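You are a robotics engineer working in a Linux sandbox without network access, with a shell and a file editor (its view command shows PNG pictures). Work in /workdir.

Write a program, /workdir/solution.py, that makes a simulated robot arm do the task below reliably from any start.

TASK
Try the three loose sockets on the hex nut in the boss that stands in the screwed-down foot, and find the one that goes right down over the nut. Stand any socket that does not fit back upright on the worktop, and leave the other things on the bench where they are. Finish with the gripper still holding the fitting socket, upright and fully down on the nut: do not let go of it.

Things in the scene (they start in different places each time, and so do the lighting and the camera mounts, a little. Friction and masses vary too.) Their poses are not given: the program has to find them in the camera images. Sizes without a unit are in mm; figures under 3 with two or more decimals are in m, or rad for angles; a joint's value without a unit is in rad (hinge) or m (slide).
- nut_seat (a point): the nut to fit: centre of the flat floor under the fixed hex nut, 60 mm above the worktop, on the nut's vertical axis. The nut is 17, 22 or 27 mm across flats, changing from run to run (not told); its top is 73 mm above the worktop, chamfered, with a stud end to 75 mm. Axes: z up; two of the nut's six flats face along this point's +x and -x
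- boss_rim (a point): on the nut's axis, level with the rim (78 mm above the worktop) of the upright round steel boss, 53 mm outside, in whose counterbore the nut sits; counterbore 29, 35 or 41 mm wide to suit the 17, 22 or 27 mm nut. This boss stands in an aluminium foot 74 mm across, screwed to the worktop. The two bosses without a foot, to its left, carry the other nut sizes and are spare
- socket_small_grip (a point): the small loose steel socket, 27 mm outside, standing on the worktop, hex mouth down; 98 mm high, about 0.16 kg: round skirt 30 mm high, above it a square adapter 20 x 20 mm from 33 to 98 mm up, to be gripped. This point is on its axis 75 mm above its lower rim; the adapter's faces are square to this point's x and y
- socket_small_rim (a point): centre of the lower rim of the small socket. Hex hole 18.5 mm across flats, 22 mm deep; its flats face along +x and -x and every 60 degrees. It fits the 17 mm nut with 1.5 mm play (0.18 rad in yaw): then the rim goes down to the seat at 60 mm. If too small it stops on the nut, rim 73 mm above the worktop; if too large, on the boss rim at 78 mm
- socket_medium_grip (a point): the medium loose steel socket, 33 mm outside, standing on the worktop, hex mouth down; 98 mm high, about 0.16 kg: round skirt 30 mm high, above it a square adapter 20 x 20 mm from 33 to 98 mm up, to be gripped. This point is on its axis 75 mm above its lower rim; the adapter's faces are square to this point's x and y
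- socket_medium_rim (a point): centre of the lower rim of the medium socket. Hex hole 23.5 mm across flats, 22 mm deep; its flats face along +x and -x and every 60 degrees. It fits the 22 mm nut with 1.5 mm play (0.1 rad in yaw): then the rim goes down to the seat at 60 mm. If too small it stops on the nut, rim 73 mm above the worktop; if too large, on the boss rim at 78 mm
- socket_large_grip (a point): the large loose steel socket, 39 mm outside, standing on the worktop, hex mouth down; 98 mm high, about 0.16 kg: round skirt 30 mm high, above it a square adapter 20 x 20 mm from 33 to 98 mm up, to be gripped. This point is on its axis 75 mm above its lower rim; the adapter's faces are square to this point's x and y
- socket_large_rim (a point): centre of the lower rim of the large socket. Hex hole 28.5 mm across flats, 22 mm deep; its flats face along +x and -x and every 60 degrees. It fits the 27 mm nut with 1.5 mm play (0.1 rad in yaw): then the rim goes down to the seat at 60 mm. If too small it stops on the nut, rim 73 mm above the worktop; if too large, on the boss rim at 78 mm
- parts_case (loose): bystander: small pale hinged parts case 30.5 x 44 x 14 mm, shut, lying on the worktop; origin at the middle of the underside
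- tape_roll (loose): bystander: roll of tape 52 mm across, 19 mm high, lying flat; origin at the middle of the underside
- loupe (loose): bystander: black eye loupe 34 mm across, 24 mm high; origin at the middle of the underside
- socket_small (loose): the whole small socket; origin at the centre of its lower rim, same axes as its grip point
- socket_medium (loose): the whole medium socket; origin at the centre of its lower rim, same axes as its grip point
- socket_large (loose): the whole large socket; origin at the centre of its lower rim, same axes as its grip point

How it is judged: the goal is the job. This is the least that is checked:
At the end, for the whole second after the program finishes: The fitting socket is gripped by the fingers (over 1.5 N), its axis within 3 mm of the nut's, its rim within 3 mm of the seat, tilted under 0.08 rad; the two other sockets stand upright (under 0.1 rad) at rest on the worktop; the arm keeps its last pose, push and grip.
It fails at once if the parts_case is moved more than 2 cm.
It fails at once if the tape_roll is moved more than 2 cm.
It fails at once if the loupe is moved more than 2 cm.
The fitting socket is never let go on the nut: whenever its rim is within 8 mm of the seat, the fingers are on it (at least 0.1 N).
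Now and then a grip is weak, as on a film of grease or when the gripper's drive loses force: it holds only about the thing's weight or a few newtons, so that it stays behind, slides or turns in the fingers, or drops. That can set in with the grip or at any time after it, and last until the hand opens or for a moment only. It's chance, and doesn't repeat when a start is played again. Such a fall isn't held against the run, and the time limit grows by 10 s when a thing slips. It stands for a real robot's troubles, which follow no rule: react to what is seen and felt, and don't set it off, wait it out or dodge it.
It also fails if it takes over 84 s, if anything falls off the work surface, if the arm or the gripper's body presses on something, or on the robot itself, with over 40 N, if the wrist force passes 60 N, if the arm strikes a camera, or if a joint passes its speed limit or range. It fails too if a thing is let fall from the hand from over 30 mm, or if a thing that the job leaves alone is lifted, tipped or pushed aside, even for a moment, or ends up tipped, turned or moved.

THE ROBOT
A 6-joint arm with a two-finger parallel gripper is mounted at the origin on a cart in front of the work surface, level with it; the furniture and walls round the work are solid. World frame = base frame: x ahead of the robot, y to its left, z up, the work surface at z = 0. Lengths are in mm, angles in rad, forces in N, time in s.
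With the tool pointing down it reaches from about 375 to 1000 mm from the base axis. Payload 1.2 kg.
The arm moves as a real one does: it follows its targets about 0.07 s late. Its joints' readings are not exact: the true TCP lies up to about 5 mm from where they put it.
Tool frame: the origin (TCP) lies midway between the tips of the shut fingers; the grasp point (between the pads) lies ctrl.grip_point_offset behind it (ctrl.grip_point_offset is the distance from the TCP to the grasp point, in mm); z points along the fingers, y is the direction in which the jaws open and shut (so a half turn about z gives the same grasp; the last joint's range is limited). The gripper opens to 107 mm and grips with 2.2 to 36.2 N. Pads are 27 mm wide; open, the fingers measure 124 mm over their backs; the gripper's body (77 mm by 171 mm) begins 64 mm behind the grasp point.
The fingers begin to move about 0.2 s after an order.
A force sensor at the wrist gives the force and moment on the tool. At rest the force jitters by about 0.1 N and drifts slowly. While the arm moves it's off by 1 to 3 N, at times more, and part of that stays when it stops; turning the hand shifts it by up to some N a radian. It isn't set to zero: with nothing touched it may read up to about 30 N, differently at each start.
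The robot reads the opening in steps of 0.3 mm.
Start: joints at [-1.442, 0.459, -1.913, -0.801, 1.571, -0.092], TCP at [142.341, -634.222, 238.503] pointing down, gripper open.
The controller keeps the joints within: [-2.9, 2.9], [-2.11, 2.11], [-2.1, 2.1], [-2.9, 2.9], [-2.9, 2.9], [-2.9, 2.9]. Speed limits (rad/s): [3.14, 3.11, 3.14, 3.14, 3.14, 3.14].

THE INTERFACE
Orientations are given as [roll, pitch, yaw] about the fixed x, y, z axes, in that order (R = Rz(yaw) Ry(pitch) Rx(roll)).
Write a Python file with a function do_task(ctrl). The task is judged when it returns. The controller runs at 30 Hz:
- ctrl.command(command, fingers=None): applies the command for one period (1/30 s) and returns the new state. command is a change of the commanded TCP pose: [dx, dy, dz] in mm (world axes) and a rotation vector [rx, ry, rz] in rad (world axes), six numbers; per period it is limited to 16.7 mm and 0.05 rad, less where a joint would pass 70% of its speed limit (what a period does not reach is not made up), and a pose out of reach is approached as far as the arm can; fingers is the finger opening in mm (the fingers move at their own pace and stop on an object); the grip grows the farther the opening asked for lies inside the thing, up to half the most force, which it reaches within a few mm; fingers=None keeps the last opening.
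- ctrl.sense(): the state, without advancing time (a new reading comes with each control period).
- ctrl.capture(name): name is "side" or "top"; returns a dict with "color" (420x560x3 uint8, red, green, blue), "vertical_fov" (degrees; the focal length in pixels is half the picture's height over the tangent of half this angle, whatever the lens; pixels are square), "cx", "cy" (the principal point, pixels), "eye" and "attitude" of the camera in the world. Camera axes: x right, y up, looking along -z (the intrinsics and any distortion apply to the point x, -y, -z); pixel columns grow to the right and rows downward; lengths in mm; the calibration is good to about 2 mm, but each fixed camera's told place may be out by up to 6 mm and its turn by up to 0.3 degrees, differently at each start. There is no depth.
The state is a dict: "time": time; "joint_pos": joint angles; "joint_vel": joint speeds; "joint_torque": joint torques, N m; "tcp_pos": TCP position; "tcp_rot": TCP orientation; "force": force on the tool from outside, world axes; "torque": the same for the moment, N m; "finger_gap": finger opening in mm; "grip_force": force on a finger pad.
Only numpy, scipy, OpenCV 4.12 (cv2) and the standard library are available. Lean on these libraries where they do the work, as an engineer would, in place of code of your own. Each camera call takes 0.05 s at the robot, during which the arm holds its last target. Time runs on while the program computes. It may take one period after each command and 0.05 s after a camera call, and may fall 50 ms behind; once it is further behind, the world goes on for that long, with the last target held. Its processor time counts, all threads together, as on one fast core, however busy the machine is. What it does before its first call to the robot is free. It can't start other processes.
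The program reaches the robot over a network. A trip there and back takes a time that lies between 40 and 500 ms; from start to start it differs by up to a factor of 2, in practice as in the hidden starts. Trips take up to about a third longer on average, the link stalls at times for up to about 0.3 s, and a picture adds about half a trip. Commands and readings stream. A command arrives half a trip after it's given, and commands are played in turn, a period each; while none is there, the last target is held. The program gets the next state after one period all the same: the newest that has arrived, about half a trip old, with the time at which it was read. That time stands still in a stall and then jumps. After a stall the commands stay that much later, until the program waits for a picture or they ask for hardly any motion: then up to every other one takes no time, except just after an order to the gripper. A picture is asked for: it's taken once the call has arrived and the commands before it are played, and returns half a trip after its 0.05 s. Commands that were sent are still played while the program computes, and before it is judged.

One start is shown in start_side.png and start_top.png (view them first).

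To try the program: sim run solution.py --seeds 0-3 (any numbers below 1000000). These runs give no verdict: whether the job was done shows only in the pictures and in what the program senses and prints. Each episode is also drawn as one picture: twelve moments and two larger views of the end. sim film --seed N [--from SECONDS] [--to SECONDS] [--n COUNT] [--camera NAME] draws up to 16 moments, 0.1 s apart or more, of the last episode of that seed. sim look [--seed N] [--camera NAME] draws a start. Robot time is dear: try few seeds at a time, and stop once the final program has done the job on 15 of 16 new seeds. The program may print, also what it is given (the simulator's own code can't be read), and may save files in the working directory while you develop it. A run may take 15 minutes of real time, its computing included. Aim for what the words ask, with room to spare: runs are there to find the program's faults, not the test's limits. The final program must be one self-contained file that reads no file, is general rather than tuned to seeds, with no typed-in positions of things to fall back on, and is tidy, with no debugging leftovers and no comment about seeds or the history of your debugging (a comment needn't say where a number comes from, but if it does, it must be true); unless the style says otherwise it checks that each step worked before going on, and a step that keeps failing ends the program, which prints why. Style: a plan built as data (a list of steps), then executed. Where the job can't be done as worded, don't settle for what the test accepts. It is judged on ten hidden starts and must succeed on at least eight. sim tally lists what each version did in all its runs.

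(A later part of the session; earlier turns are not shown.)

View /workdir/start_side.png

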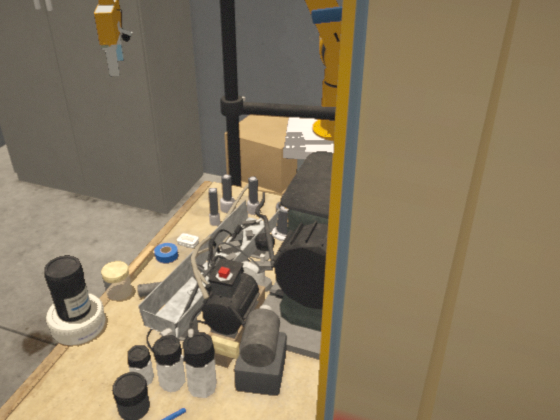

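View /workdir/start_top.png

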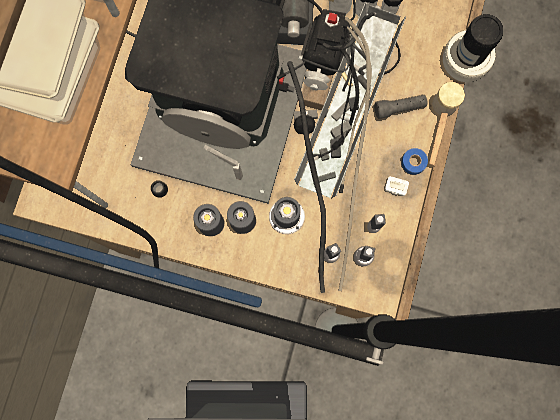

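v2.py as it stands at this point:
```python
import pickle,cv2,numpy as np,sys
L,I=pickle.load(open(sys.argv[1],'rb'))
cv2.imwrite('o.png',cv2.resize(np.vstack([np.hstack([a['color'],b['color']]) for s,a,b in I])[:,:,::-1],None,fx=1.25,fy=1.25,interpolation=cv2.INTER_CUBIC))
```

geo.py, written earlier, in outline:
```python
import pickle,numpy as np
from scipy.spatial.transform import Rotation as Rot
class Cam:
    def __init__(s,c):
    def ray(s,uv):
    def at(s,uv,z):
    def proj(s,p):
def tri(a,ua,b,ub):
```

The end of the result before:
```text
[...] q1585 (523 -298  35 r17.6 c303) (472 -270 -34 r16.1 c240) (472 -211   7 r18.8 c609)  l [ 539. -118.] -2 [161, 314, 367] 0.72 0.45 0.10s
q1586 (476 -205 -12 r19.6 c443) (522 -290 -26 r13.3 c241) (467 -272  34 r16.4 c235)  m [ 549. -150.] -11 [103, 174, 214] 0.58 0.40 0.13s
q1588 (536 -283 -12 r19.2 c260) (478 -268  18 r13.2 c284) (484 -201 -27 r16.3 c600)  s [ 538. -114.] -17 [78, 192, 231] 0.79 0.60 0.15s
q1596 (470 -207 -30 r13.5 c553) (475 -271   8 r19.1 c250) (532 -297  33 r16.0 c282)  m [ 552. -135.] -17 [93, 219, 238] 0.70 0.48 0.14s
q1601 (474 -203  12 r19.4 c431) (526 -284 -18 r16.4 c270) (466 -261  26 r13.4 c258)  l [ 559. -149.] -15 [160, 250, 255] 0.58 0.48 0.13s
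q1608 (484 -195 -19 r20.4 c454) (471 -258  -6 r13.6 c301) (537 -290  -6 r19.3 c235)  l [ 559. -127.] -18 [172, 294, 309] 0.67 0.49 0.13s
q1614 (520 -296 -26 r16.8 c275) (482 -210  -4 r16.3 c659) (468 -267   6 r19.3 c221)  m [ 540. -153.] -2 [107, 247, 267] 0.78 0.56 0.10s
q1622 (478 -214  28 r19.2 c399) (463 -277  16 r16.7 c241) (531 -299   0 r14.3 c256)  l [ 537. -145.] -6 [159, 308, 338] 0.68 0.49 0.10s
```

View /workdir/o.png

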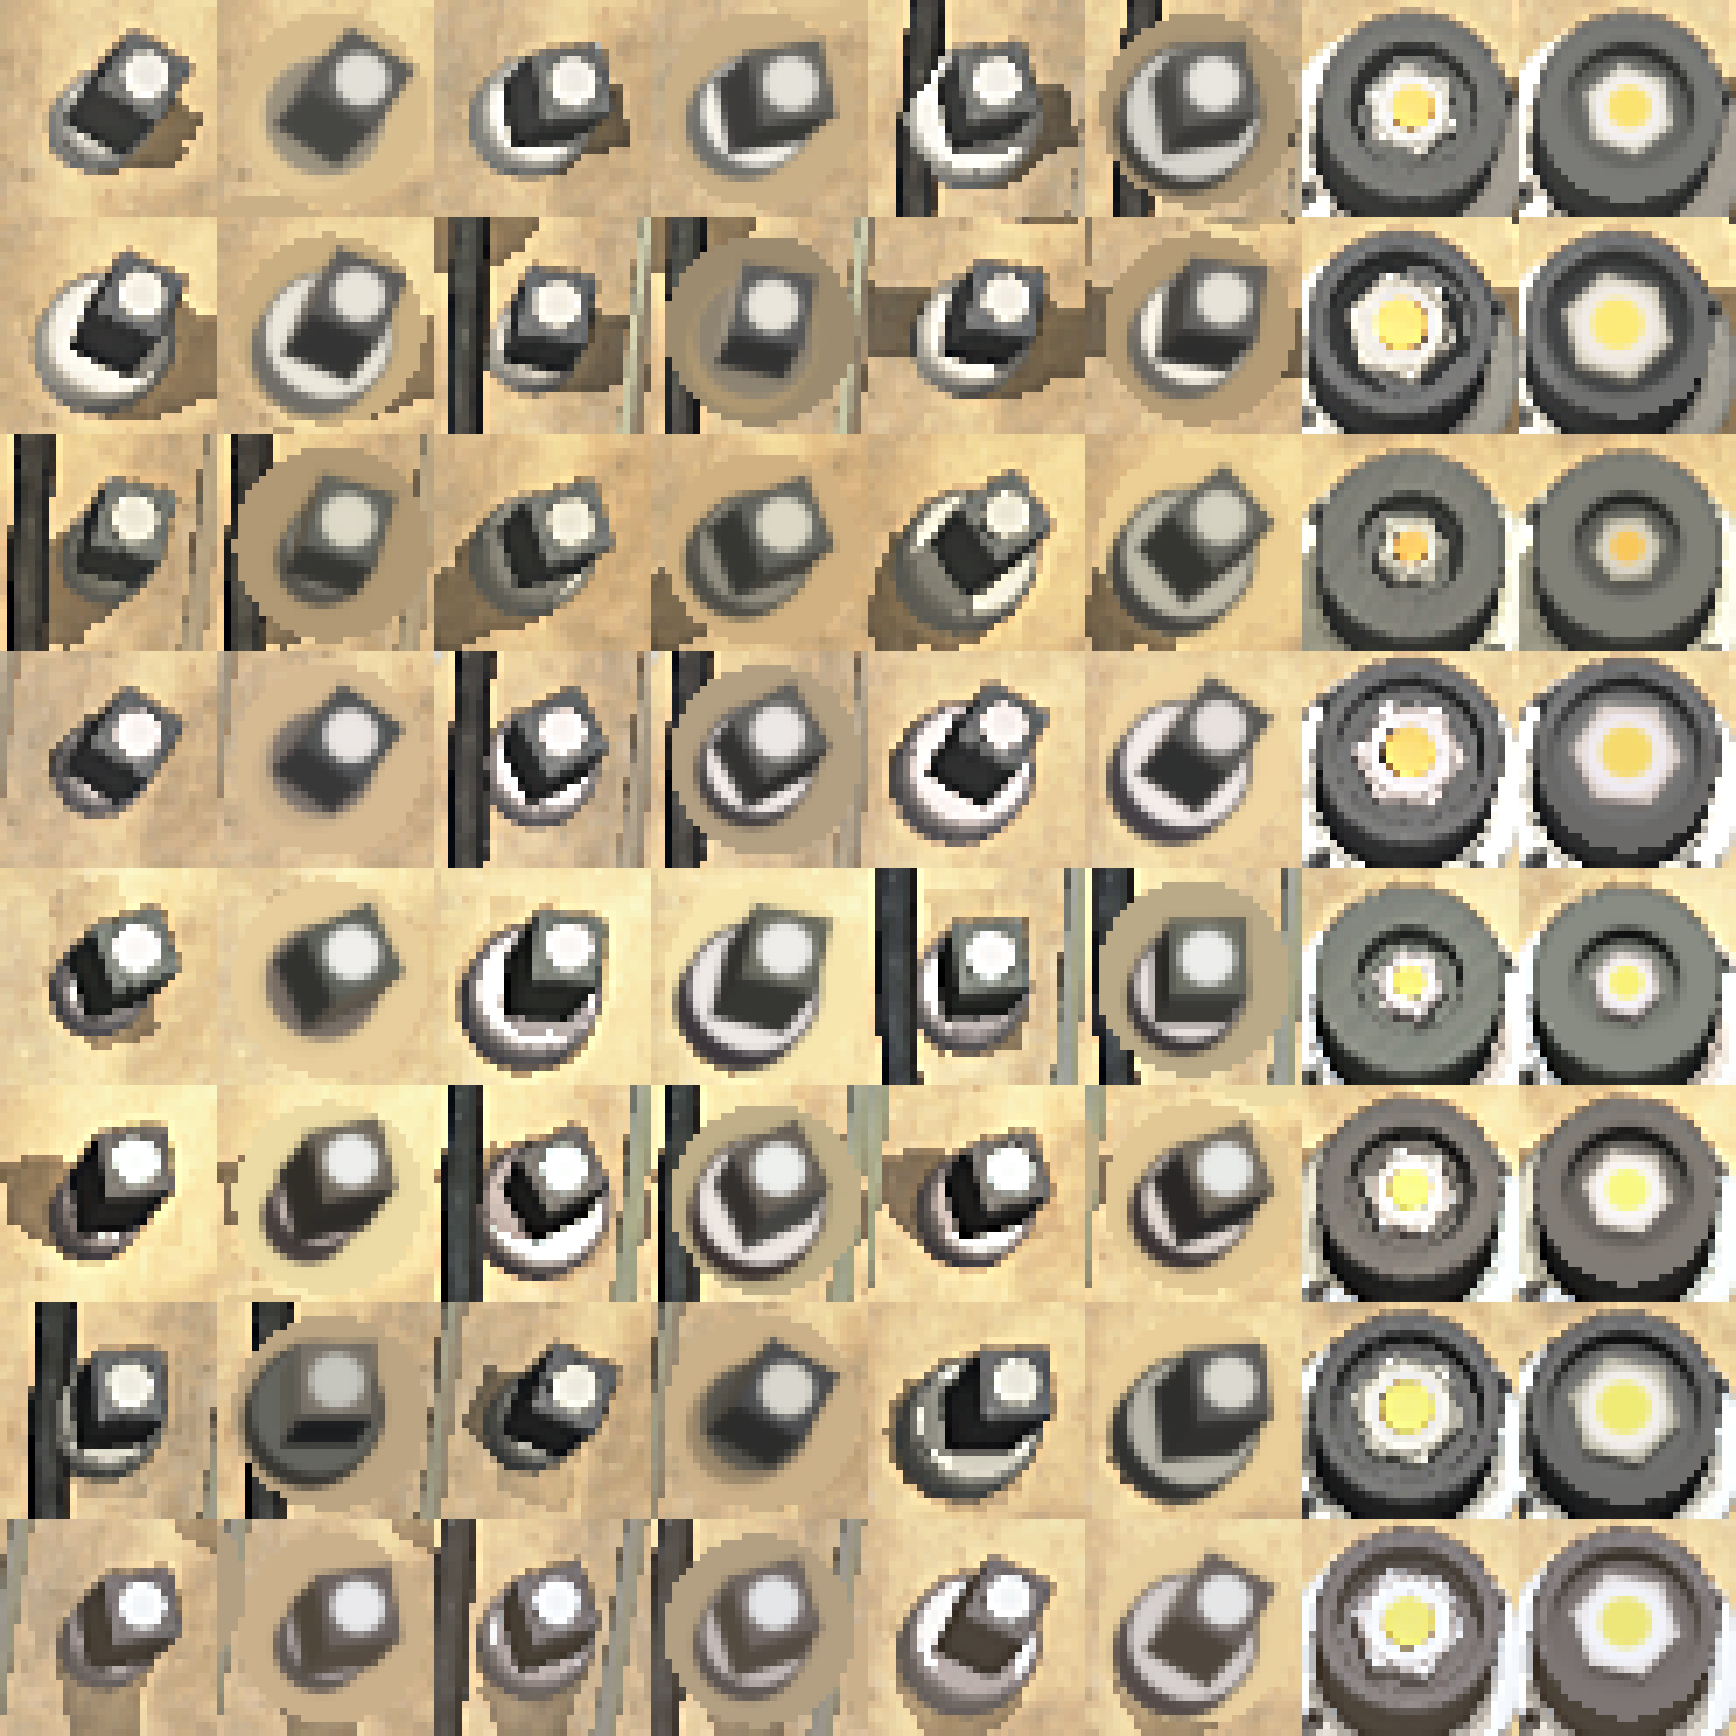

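```bash
cd /workdir; cat > probe2.py <<'E'
import numpy as np, pickle
from scipy.spatial.transform import Rotation as Rot
def do_task(ctrl):
    L=[];I=[]
    s=ctrl.sense(); P=[s['tcp_pos'].copy()]; R=[Rot.from_euler('xyz',s['tcp_rot'])]
    def pose(c):
        az,r,z,tilt,head=c
        return np.array([r*np.cos(az),r*np.sin(az),z]), Rot.from_euler('z',head)*Rot.from_euler('y',tilt)*Rot.from_euler('x',np.pi)
    C=[np.array([-1.35,650,238.,0,-1.35])]
    def mv(c,n,cap=True,f=None):
        c0=C[0];c=np.array(c,float)
        for i in range(n):
            u=(1-np.cos(np.pi*(i+1)/n))/2
            p,r=pose(c0+(c-c0)*u)
            L.append(ctrl.command(np.r_[p-P[0],(r*R[0].inv()).as_rotvec()],f));P[0]=p;R[0]=r
        C[0]=c
        if cap:
            for i in range(12): L.append(ctrl.command(np.zeros(6)))
            s=L[-1];print(s['time'],s['tcp_pos'].round(),s['joint_pos'].round(3),s['force'].round(1),s['joint_torque'].round(1))
            I.append((s,ctrl.capture('side'),ctrl.capture('top')))
    mv([-1.35,500,480,0,-1.35],30,0)
    mv([-1.35,290,545,0,-1.35],30,0)
    mv([-0.33,290,545,0,-.33],45,0)
    mv([-0.33,540,545,0,-.33],35,0)
    mv([-0.38,560,330,0.3,-.38],45)
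    mv([-0.40,560,170,0.55,-.4],40)
    mv([-0.45,570,150,0.6,.3],40)
    mv([-0.45,570,150,0.9,.8],40)
    mv([-0.45,620,250,0.9,.8],30,1,0)
    pickle.dump((L,I),open('kin.pkl','wb'))
E
sim run probe2.py --seeds 1-1; python3 v2.py kin.pkl
```

View /workdir/o.png

```text
seed 1: ran (18.07 s)
  peaks (forces smoothed over 0.04 s; joint_speed as a share of its limit): {'wrist_N': 1.29, 'joint_speed': 0.34}
  printed:
    6.4583 [ 520. -208.  330.] [-0.477  0.274 -1.789 -0.194  1.542 -0.092] [ 3.3 -9.6 -6.5] [ -0.7 -19.9   9.1  -1.8  -0.1   0.1]
    9.0 [ 516. -218.  170.] [-0.49   0.553 -1.805 -0.24   1.524 -0.076] [ 3.9 -9.9 -7.3] [ -0.8 -25.2   8.2  -1.4  -0.1   0.1]
    11.4083 [ 514. -248.  151.] [-0.415  0.586 -1.873 -0.413  1.193 -0.622] [ 3.6 -7.3 -7.8] [  0.7 -20.6   6.3  -1.6  -0.3  -0.1]
    13.875 [ 513. -248.  151.] [-0.29   0.628 -1.945 -0.476  0.804 -0.874] [ 2.  -6.1 -8.8] [ -0.2 -21.9   5.6  -1.6  -0.6  -0.1]
    15.95 [ 558. -270.  251.] [-0.302  0.542 -1.733 -0.187  0.799 -0.888] [ 1.4 -6.2 -8.9] [ -0.9 -23.1   8.7  -1.2  -0.6  -0.1]
seed 1 drawn, picture: /workdir/pics/film_28_1.png
1 run
```

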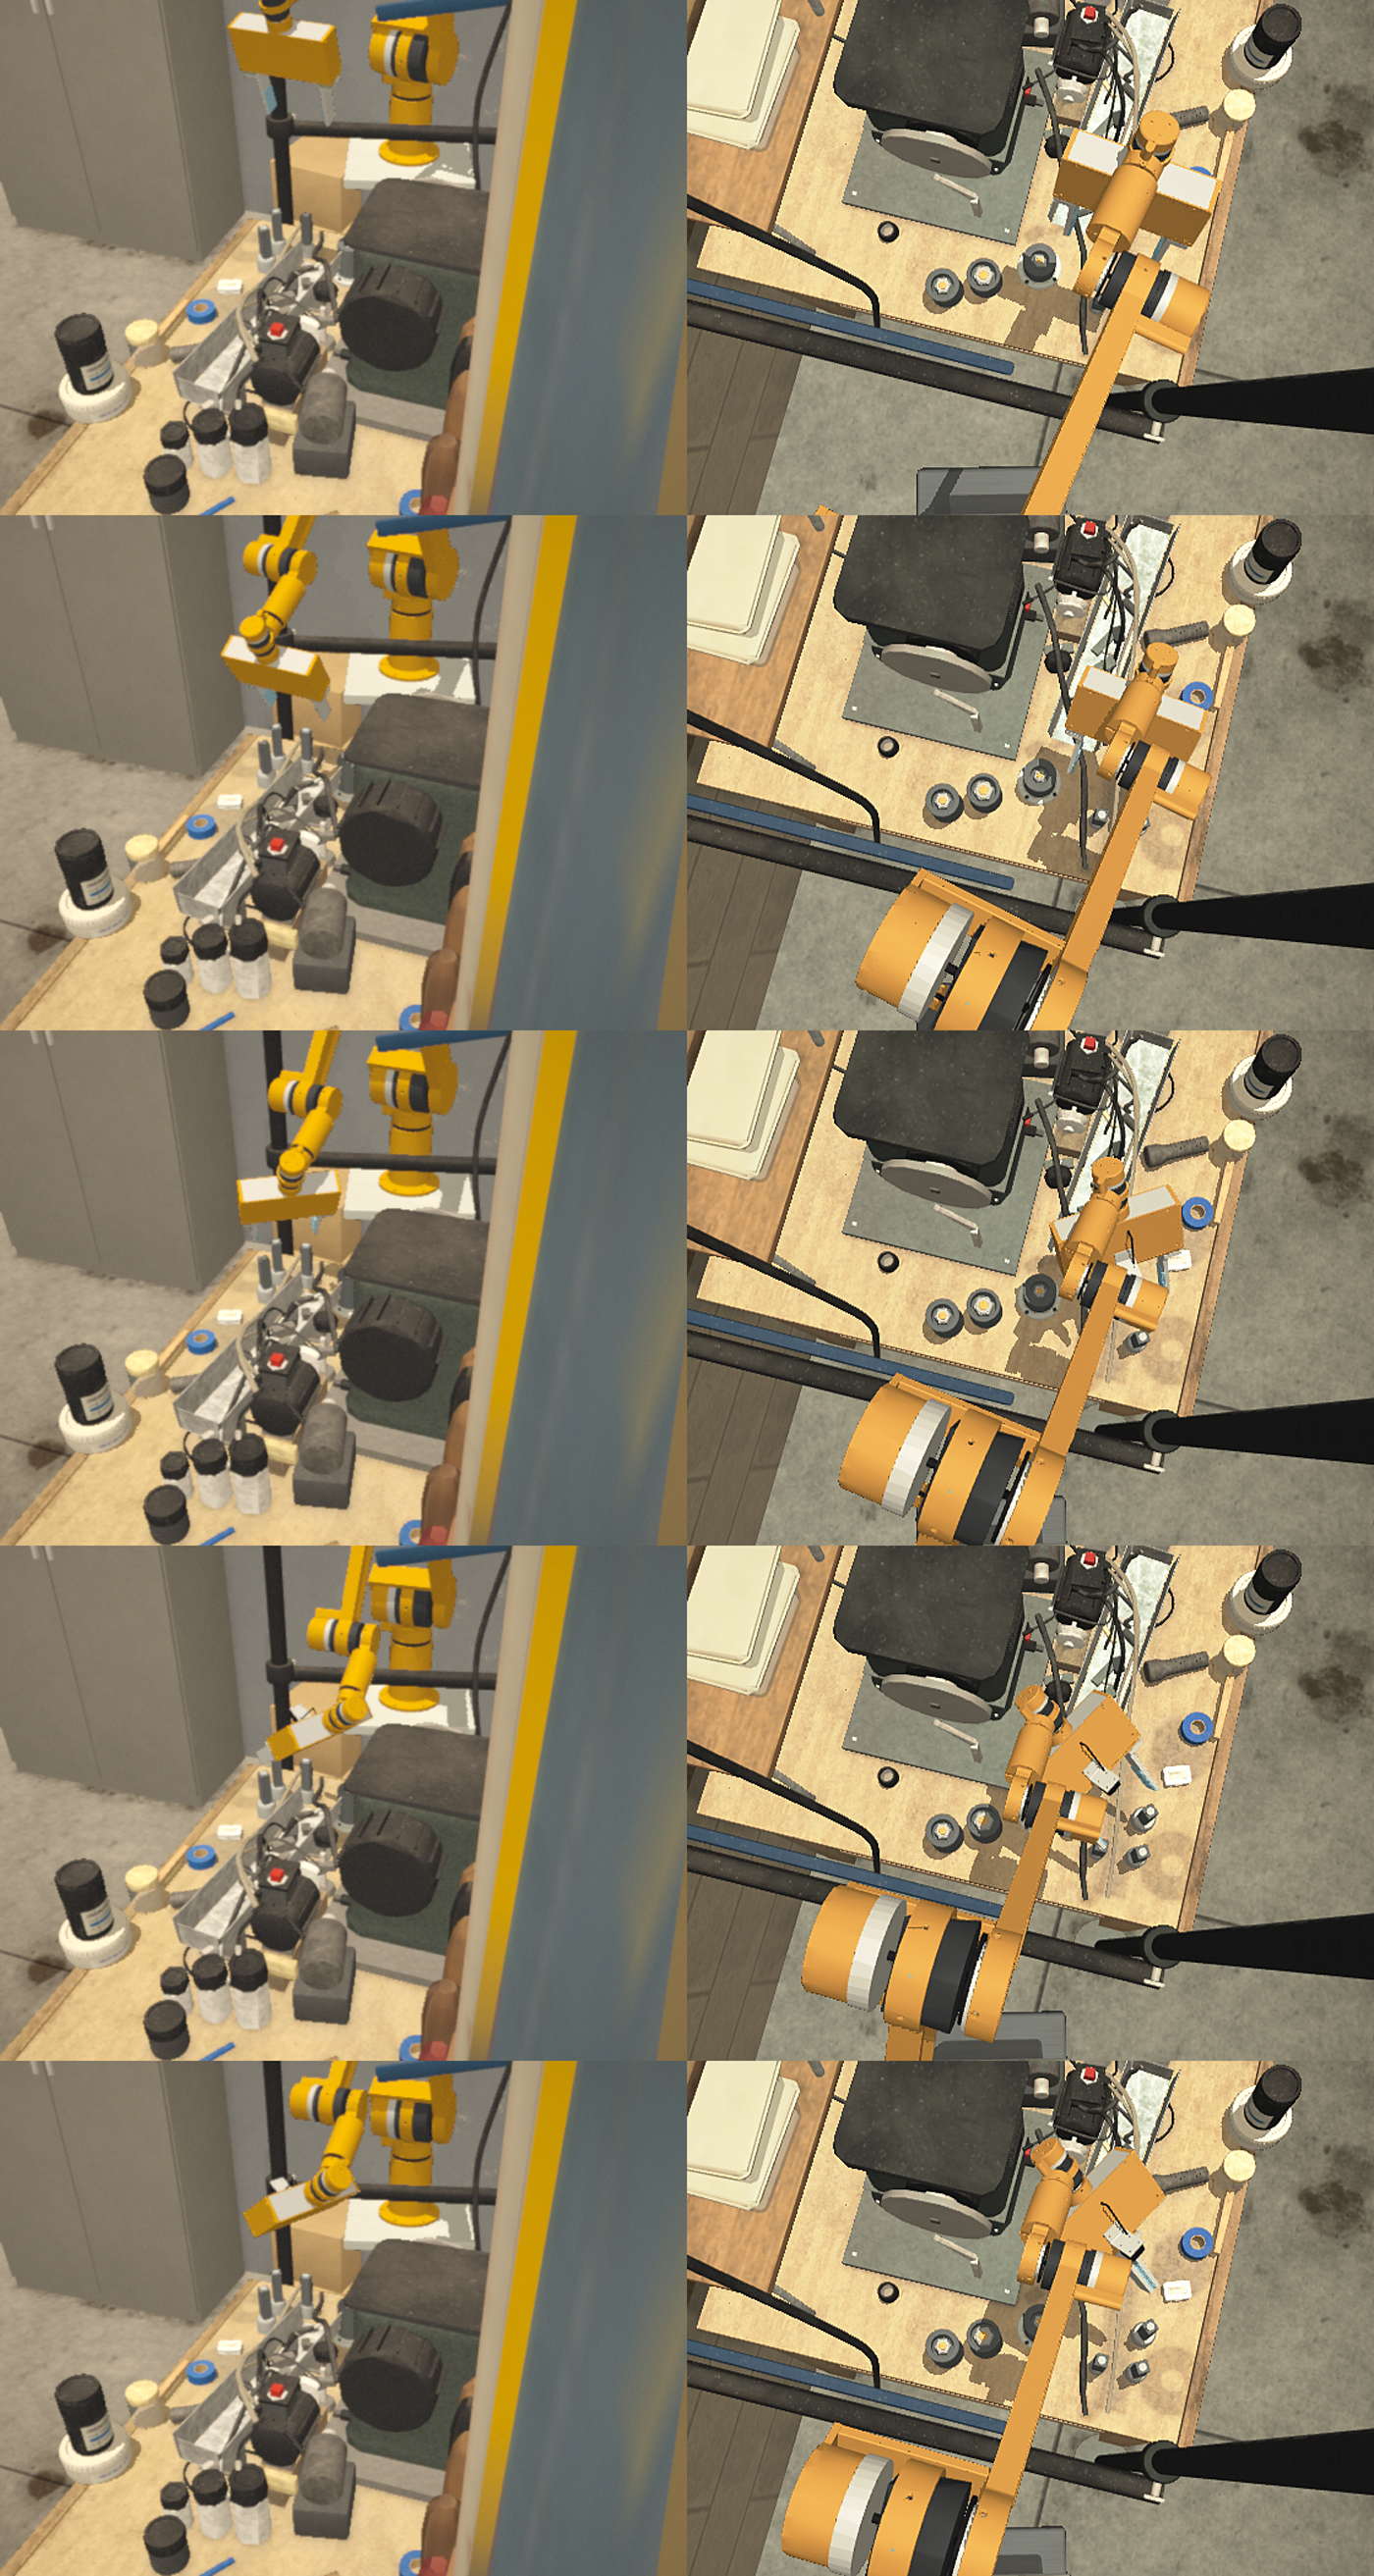

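```bash
cd /workdir; cat > v3.py <<'E'
import pickle,cv2,numpy as np
from geo import *
L,I=pickle.load(open('kin.pkl','rb'))
o=[]
for k in (0,1,2,4):
    s,a,b=I[k];T=Cam(b);R=Rot.from_euler('xyz',s['tcp_rot']).as_matrix()
    u,v=T.proj(s['tcp_pos']+R@[0,0,-100]).astype(int)
    im=cv2.resize(b['color'][v-60:v+60,u-75:u+75,::-1],None,fx=6,fy=6,interpolation=cv2.INTER_CUBIC)
    for p in [(0,0,0)]+[(x,y,z) for x in(-20,20) for y in (-85,85) for z in (-75,-150)]:
        q=(T.proj(s['tcp_pos']+R@p)-[u-75,v-60]+.5)*6; cv2.circle(im,tuple(q.astype(int)),3,(0,0,255),-1)
    o.append(im)
cv2.imwrite('o.png',np.vstack([np.hstack(o[:2]),np.hstack(o[2:])]))
d=pickle.load(open('data/p01.pkl','rb')); T=Cam(d['top'][0]);S=Cam(d['side'][0]);u=lambda x,y:((x-1)/3,(y-1)/3)
for p in [(740,345),(775,325),(845,40),(385,240),(420,285)]: print('cover',T.at(u(*p),288).round())
print(tri(T,u(640,340),S,u(1020,441)))
for z in (120,150,180): print('disc',z,T.at(u(765,430),z).round(),T.at(u(497,365),z).round(),T.at(u(627,408),z).round(),'body',T.at(u(808,405),z).round())
print('tray',tri(T,u(1012,590),S,u(700,607)),tri(T,u(903,550),S,u(803,630)),tri(T,u(1030,560),S,u(700,607)))
print('lever',T.at(u(728,545),10),T.at(u(722,500),60), 'cable',tri(T,u(985,640),S,u(737,640)),tri(T,u(940,470),S,u(765,655)),tri(T,u(868,190),S,u(795,790)))
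E
python3 v3.py
```

View /workdir/o.png

```text
cover [689. -41. 288.]
cover [700. -61. 288.]
cover [ 873. -106.  288.]
cover [758. 161. 288.]
cover [730. 141. 288.]
(array([691.,  18., 294.]), np.float64(7.1))
disc 120 [688. -46. 120.] [737. 128. 120.] [706.  43. 120.] body [704. -75. 120.]
disc 150 [679. -48. 150.] [727. 122. 150.] [696.  39. 150.] body [695. -75. 150.]
disc 180 [670. -49. 180.] [717. 117. 180.] [687.  36. 180.] body [685. -76. 180.]
tray (array([ 583., -206.,   91.]), np.float64(3.8)) (array([ 612., -130.,   91.]), np.float64(6.5)) (array([ 600., -210.,  103.]), np.float64(10.2))
lever [638.16864578 -13.72595455  10.        ] [657.59289944 -13.55115922  60.        ] cable (array([ 559., -186.,   44.]), np.float64(4.2)) (array([ 662., -156.,  103.]), np.float64(7.6)) (array([ 846., -118.,  132.]), np.float64(0.9))
```

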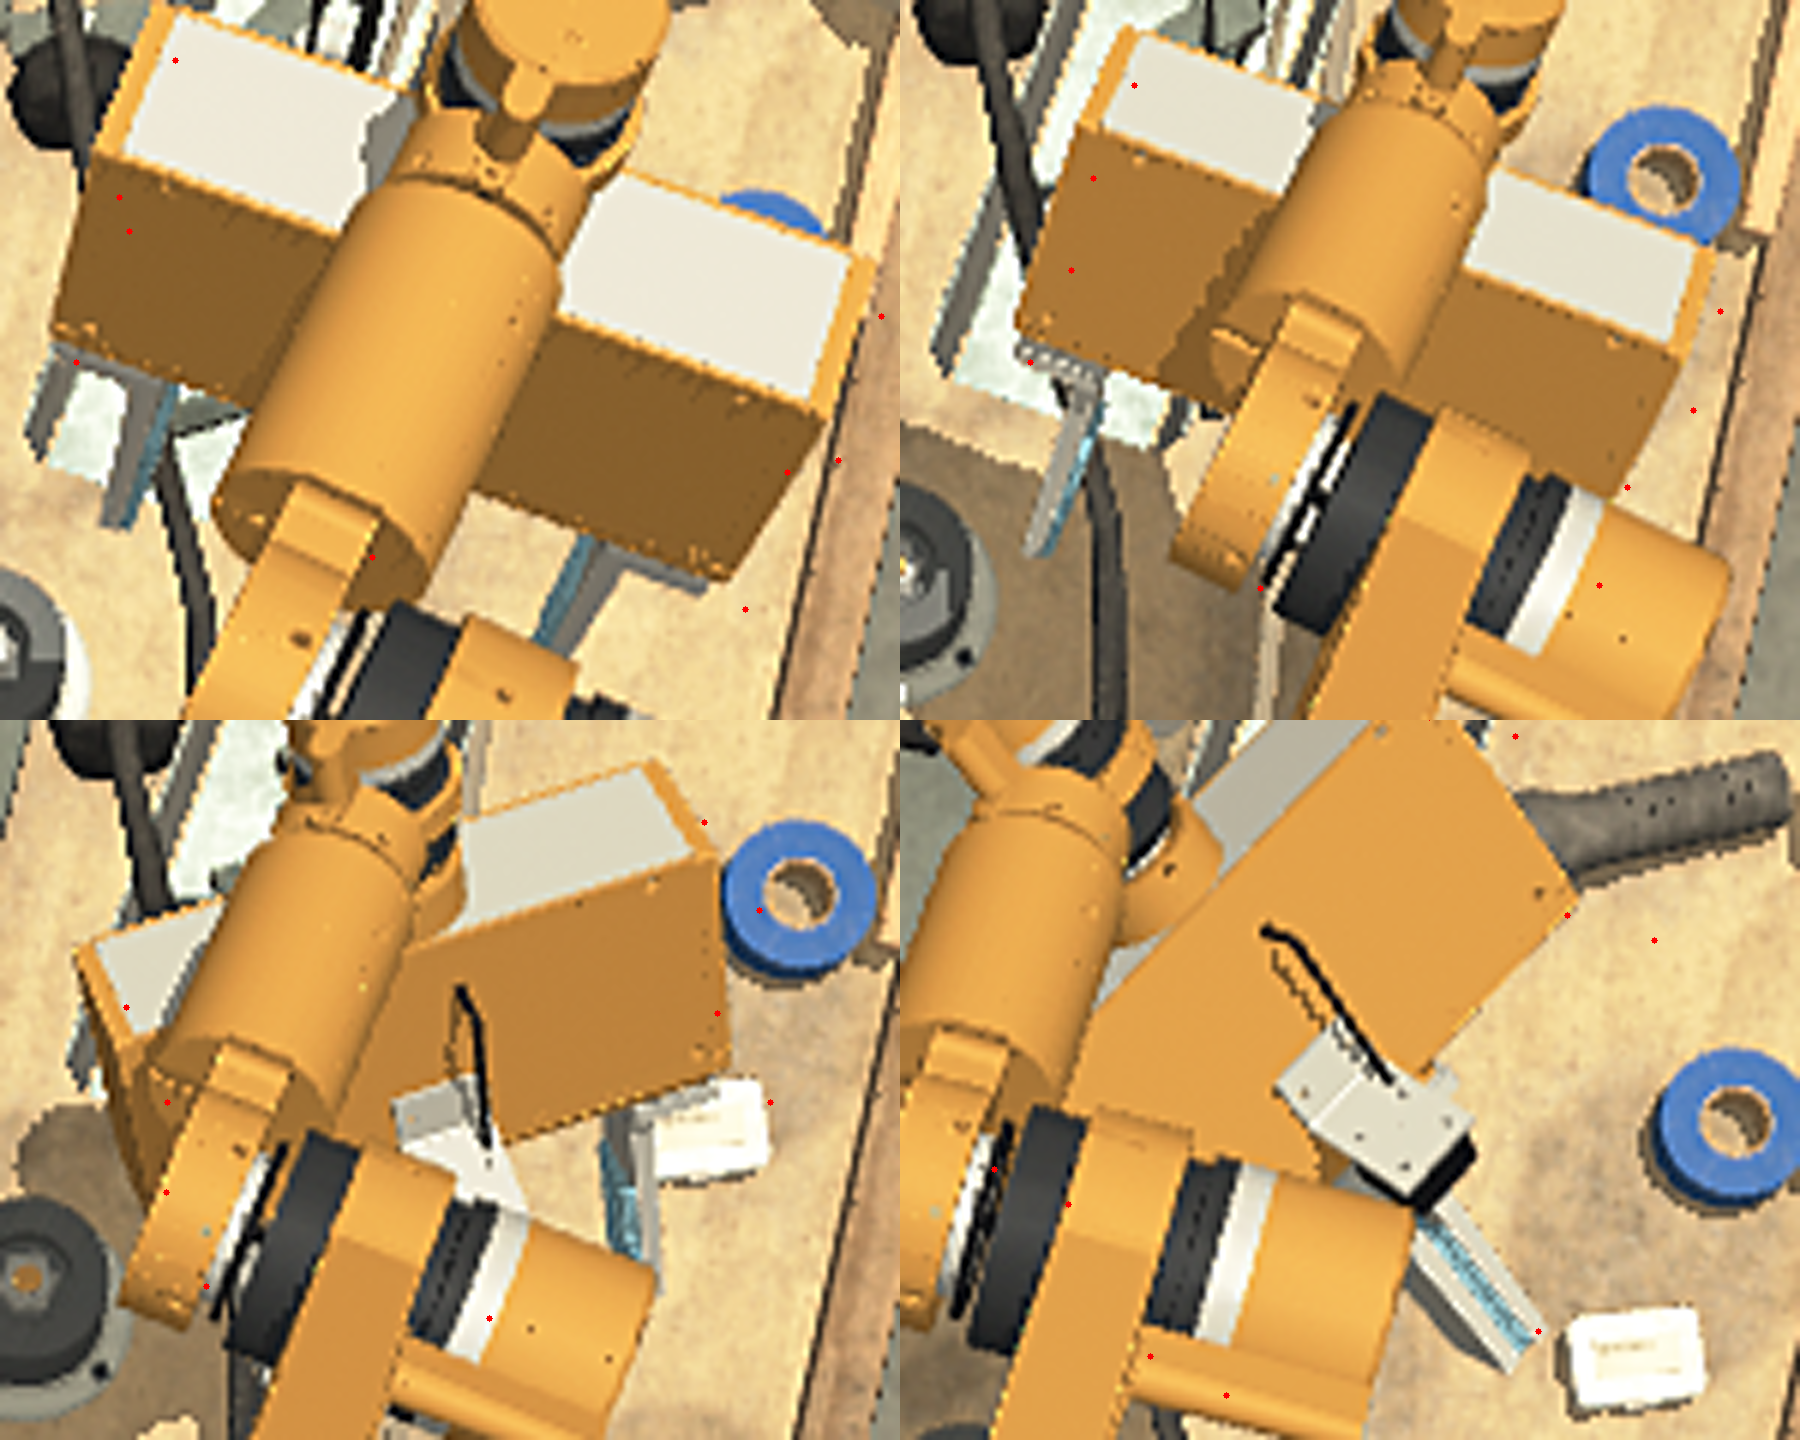

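```bash
cd /workdir; cat > clear.py <<'E'
import numpy as np, itertools
from scipy.spatial.transform import Rotation as Rot
UP=np.array([0,0,1.])
SHOULDER_Z, UPPER_ARM, FOREARM, WRIST_LINK, WRIST_OFFSET, TOOL_LENGTH = 263.6, 518.4, 379.2, 153.8, 60.0, 217.8
def attitude(h,l): return Rot.from_euler('xyz',[np.pi,l,h])
def box(*sp): return np.array(list(itertools.product(*[np.linspace(a,b,int((b-a)/20)+2) for a,b in sp])))
BODY=box((-30,30),(-86,86),(-165,-75)); 
FING=box((-14,14),(-35,35),(-75,0))
MOTOR=box((-55,36),(-60,75),(-36,36))
def arm(pose):
    R=attitude(*pose[3:]).as_matrix(); a=R[:,2]; tcp=pose[:3]+11.5*a; w2=tcp-TOOL_LENGTH*a
    q1=np.arctan2(w2[1],w2[0])-np.arcsin(WRIST_OFFSET/np.hypot(*w2[:2])); B=Rot.from_euler('z',q1).as_matrix(); t=B[:,1]
    v=np.cross(a,t); v/=np.linalg.norm(v); w=w2-WRIST_OFFSET*t-WRIST_LINK*v
    d=np.linalg.norm(w-SHOULDER_Z*UP); q3=np.arccos(np.clip((d*d-UPPER_ARM**2-FOREARM**2)/(2*UPPER_ARM*FOREARM),-1,1))
    fore=w+np.outer(np.linspace(0,150,16),-B[:,0])+5*t
    return q1,q3,dict(body=tcp+BODY@R.T,fing=tcp+FING@R.T,motor=w+MOTOR@B.T,fore=fore,cap=w2+box((-25,25),(-25,25),(-35,50))@R.T)
def cyl(P,c,r,h): return np.linalg.norm(np.maximum(np.c_[np.linalg.norm(P[:,:2]-c,axis=1)-r,P[:,2]-h],0),axis=1).min()
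def blk(P,c,h,w):
    q=(P-[*c,0])@Rot.from_euler('z',-0.23).as_matrix()
    return np.linalg.norm(np.maximum(np.c_[-q[:,0],-q[:,1],q[:,1]-w,q[:,2]-h],0),axis=1).min()
def clr(pose,others):
    q1,q3,parts=arm(np.array(pose,float)); o={}
    for n,P in parts.items():
        o[n+'/post']=cyl(P,(329,-277),20,2000); o[n+'/mach']=blk(P,(675,-72),295,250); o[n+'/tray']=blk(P,(582,-210),105,90)
        for c in others: o[n+'/sock%d'%c[1]]=cyl(P,c,14,98)
    k=min(o,key=o.get); return '%.2f %3d %-13s'%(q3,o[k],k)
if __name__=='__main__':
    S=dict(A=(528,-292),B=(465,-272),C=(470,-203))
    for n,c in S.items():
        print(n)
        for h in (-.95,-.65,-.4,-.15,.15,.4,.65):
            print(h,' | '.join(clr([*c,72,h,l],[v for k,v in S.items() if k!=n]) for l in (.3,.4,.5,.6,.7,.8,.9)))
    for c in ((565,-110),(490,-140)):
        print(c)
        for h in (-1.5,-1.2,-.95,-.65,-.4,-.15,.15,.4):
            print(h,' | '.join(clr([*c,132,h,l],S.values()) for l in (.3,.4,.5,.6,.7,.8,.9)))
    print(arm(np.array([514,-248,151+11.5*np.cos(.6),.3,.6])+[11.5*np.sin(.6)*np.cos(.3),11.5*np.sin(.6)*np.sin(.3),0,0,0])[:2])
E
python3 clear.py
```

```text
A
-0.95 1.97   5 motor/post    | 1.90   8 fore/post     | 1.83   5 fore/post     | 1.76   1 fore/post     | 1.68  10 fore/post     | 1.61  21 fing/sock-272 | 1.53  21 fing/sock-272
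-0.65 1.95  10 motor/post    | 1.88  23 fore/post     | 1.80  23 fore/post     | 1.73  24 fore/post     | 1.65  30 fing/sock-272 | 1.57  30 fing/sock-272 | 1.48  30 fing/sock-272
-0.4 1.95  12 motor/post    | 1.88  21 body/tray     | 1.80  18 body/tray     | 1.73  17 body/tray     | 1.65  17 body/tray     | 1.57  16 body/tray     | 1.49  17 body/tray    
-0.15 1.96   9 motor/post    | 1.89  13 body/tray     | 1.82   8 body/tray     | 1.75   2 body/tray     | 1.68   1 body/tray     | 1.60   1 body/tray     | 1.52   0 body/tray    
0.15 1.99   2 motor/post    | 1.93  20 body/tray     | 1.87  13 body/tray     | 1.81   8 body/tray     | 1.75   6 body/tray     | 1.68   2 body/tray     | 1.61   0 body/tray    
0.4 2.02   0 motor/post    | 1.98  17 motor/post    | 1.93  19 fing/sock-272 | 1.88  19 fing/sock-272 | 1.83  13 body/tray     | 1.77   7 body/tray     | 1.71   4 body/tray    
0.65 2.06   0 motor/post    | 2.03  13 motor/post    | 2.00  13 fing/sock-272 | 1.97  13 fing/sock-272 | 1.93  13 fing/sock-272 | 1.89  13 fing/sock-272 | 1.84   5 body/tray    
B
-0.95 2.14   0 motor/post    | 2.08   0 motor/post    | 2.01   0 motor/post    | 1.94   0 fore/post     | 1.87   0 fore/post     | 1.80   0 fing/sock-292 | 1.73   0 fing/sock-292
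-0.65 2.13   0 motor/post    | 2.06   0 motor/post    | 1.99   0 motor/post    | 1.92   9 body/sock-292 | 1.84   3 body/sock-292 | 1.77   0 body/sock-292 | 1.69   0 body/sock-292
-0.4 2.13   0 motor/post    | 2.06   0 motor/post    | 1.99   0 motor/post    | 1.92   9 body/sock-292 | 1.85   3 body/sock-292 | 1.77   0 body/sock-292 | 1.70   0 body/sock-292
-0.15 2.14   0 motor/post    | 2.08   0 motor/post    | 2.01   0 motor/post    | 1.94   9 body/sock-292 | 1.87   3 body/sock-292 | 1.80   0 body/sock-292 | 1.73   0 body/sock-292
0.15 2.17   0 motor/post    | 2.12   0 motor/post    | 2.06   0 motor/post    | 2.00   8 motor/post    | 1.94   3 body/sock-292 | 1.88   0 body/sock-292 | 1.81   0 body/sock-292
0.4 2.20   0 motor/post    | 2.16   0 motor/post    | 2.12   6 motor/post    | 2.07   3 fing/sock-292 | 2.02   0 fing/sock-292 | 1.97   0 fing/sock-292 | 1.91   0 fing/sock-292
0.65 2.24   0 motor/post    | 2.21   3 motor/post    | 2.18   8 fing/sock-292 | 2.15   5 fing/sock-292 | 2.12   4 fing/sock-203 | 2.08   3 fing/sock-203 | 2.03   1 body/sock-203
C
-0.95 2.22   0 motor/post    | 2.16   0 motor/post    | 2.10   0 motor/post    | 2.03   0 motor/post    | 1.97   2 fing/sock-272 | 1.90   0 body/sock-272 | 1.83   0 fing/sock-272
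-0.65 2.20   0 motor/post    | 2.14   0 motor/post    | 2.07   0 motor/post    | 2.00   0 motor/post    | 1.93   9 fing/sock-272 | 1.85   3 body/tray     | 1.78   0 body/tray    
-0.4 2.20   0 motor/post    | 2.13   2 motor/post    | 2.06   3 motor/post    | 1.99  12 motor/post    | 1.92  11 body/sock-292 | 1.84   8 body/sock-292 | 1.77   1 body/sock-292
-0.15 2.21  11 motor/post    | 2.14  16 motor/post    | 2.07  15 body/sock-292 | 2.00   9 body/sock-292 | 1.93   3 body/sock-292 | 1.86   0 body/sock-292 | 1.79   0 body/sock-292
0.15 2.23  18 fing/sock-272 | 2.17  18 fing/sock-272 | 2.11  15 body/sock-292 | 2.05  11 body/sock-292 | 1.99   9 body/sock-292 | 1.92   7 body/sock-292 | 1.85   4 body/sock-292
0.4 2.26  16 fing/sock-272 | 2.21  16 fing/sock-272 | 2.16  15 fing/sock-272 | 2.11  15 fing/sock-272 | 2.05  15 fing/sock-272 | 2.00  15 fing/sock-272 | 1.94   6 body/tray    
0.65 2.29  19 fing/sock-272 | 2.26  19 fing/sock-272 | 2.22  18 fing/sock-272 | 2.18  18 fing/sock-272 | 2.14  15 body/tray     | 2.09   8 body/tray     | 2.04   5 body/tray    
(565, -110)
-1.5 2.14  12 fing/tray     | 2.12  12 fing/tray     | 2.09  13 fing/tray     | 2.06  13 fing/tray     | 2.03   7 motor/post    | 1.99   4 motor/post    | 1.95  11 motor/post   
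-1.2 2.09  19 fing/tray     | 2.05  20 fing/tray     | 2.00  21 fing/tray     | 1.95  22 fing/tray     | 1.90  24 fing/tray     | 1.85  24 fing/tray     | 1.79  23 fing/tray    
-0.95 2.05  25 body/mach     | 1.99  25 body/mach     | 1.94  25 body/mach     | 1.88  25 body/mach     | 1.82  25 body/mach     | 1.75  25 body/mach     | 1.69  25 body/mach    
-0.65 2.02  10 body/mach     | 1.95  10 body/mach     | 1.88  10 body/mach     | 1.81  10 body/mach     | 1.74  10 body/mach     | 1.67  10 body/mach     | 1.60  10 body/mach    
-0.4 2.00  10 body/mach     | 1.93   0 body/mach     | 1.86   0 body/mach     | 1.78   0 body/mach     | 1.71   0 body/mach     | 1.63   0 body/mach     | 1.56   0 body/mach    
-0.15 2.00  29 fing/tray     | 1.93  16 body/mach     | 1.85   4 body/mach     | 1.78   0 body/mach     | 1.70   0 body/mach     | 1.62   0 body/mach     | 1.55   0 body/mach    
0.15 2.01  20 fing/tray     | 1.94  17 cap/mach      | 1.88   2 cap/mach      | 1.80   0 cap/mach      | 1.73   0 body/mach     | 1.66   0 body/mach     | 1.58   0 body/mach    
0.4 2.04  15 fing/tray     | 1.98  16 fing/tray     | 1.91   2 cap/mach      | 1.85   0 cap/mach      | 1.79   0 body/mach     | 1.72   0 body/mach     | 1.65   0 body/mach    
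(490, -140)
-1.5 2.30   6 motor/post    | 2.27   0 motor/post    | 2.23   0 motor/post    | 2.20   0 motor/post    | 2.16   0 motor/post    | 2.12   0 motor/post    | 2.07   0 motor/post   
-1.2 2.25  15 motor/post    | 2.20   6 motor/post    | 2.15   0 motor/post    | 2.10   0 motor/post    | 2.05   0 motor/post    | 1.99   0 motor/post    | 1.94   9 motor/post   
-0.95 2.21  25 motor/post    | 2.16  18 motor/post    | 2.10  12 motor/post    | 2.04   6 motor/post    | 1.97   7 motor/post    | 1.91  22 motor/post    | 1.85  32 fing/sock-203
-0.65 2.19  24 fing/sock-203 | 2.12  24 fing/sock-203 | 2.05  24 fing/sock-203 | 1.98  24 fing/sock-203 | 1.92  25 fing/sock-203 | 1.85  25 fing/sock-203 | 1.78  26 fing/sock-203
-0.4 2.18  25 fing/sock-203 | 2.11  24 fing/sock-203 | 2.04  24 fing/sock-203 | 1.97  23 fing/sock-203 | 1.89  23 fing/sock-203 | 1.82  23 fing/sock-203 | 1.75  23 fing/sock-203
-0.15 2.18  28 fing/sock-203 | 2.11  28 fing/sock-203 | 2.04  26 fing/sock-203 | 1.97  25 fing/sock-203 | 1.90  25 fing/sock-203 | 1.83  24 fing/sock-203 | 1.76  23 fing/sock-203
0.15 2.20  30 fing/sock-203 | 2.13  31 fing/sock-203 | 2.07  31 fing/sock-203 | 2.00  31 fing/sock-203 | 1.94  24 cap/mach      | 1.87  14 cap/mach      | 1.80   9 cap/mach     
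0.4 2.22  31 fing/sock-203 | 2.17  32 fing/sock-203 | 2.11  34 fing/sock-203 | 2.05  35 fing/sock-203 | 1.99  22 cap/mach      | 1.93   6 cap/mach      | 1.87   0 cap/mach     
(np.float64(-0.41361587943795747), np.float64(1.8706507072810659))
```

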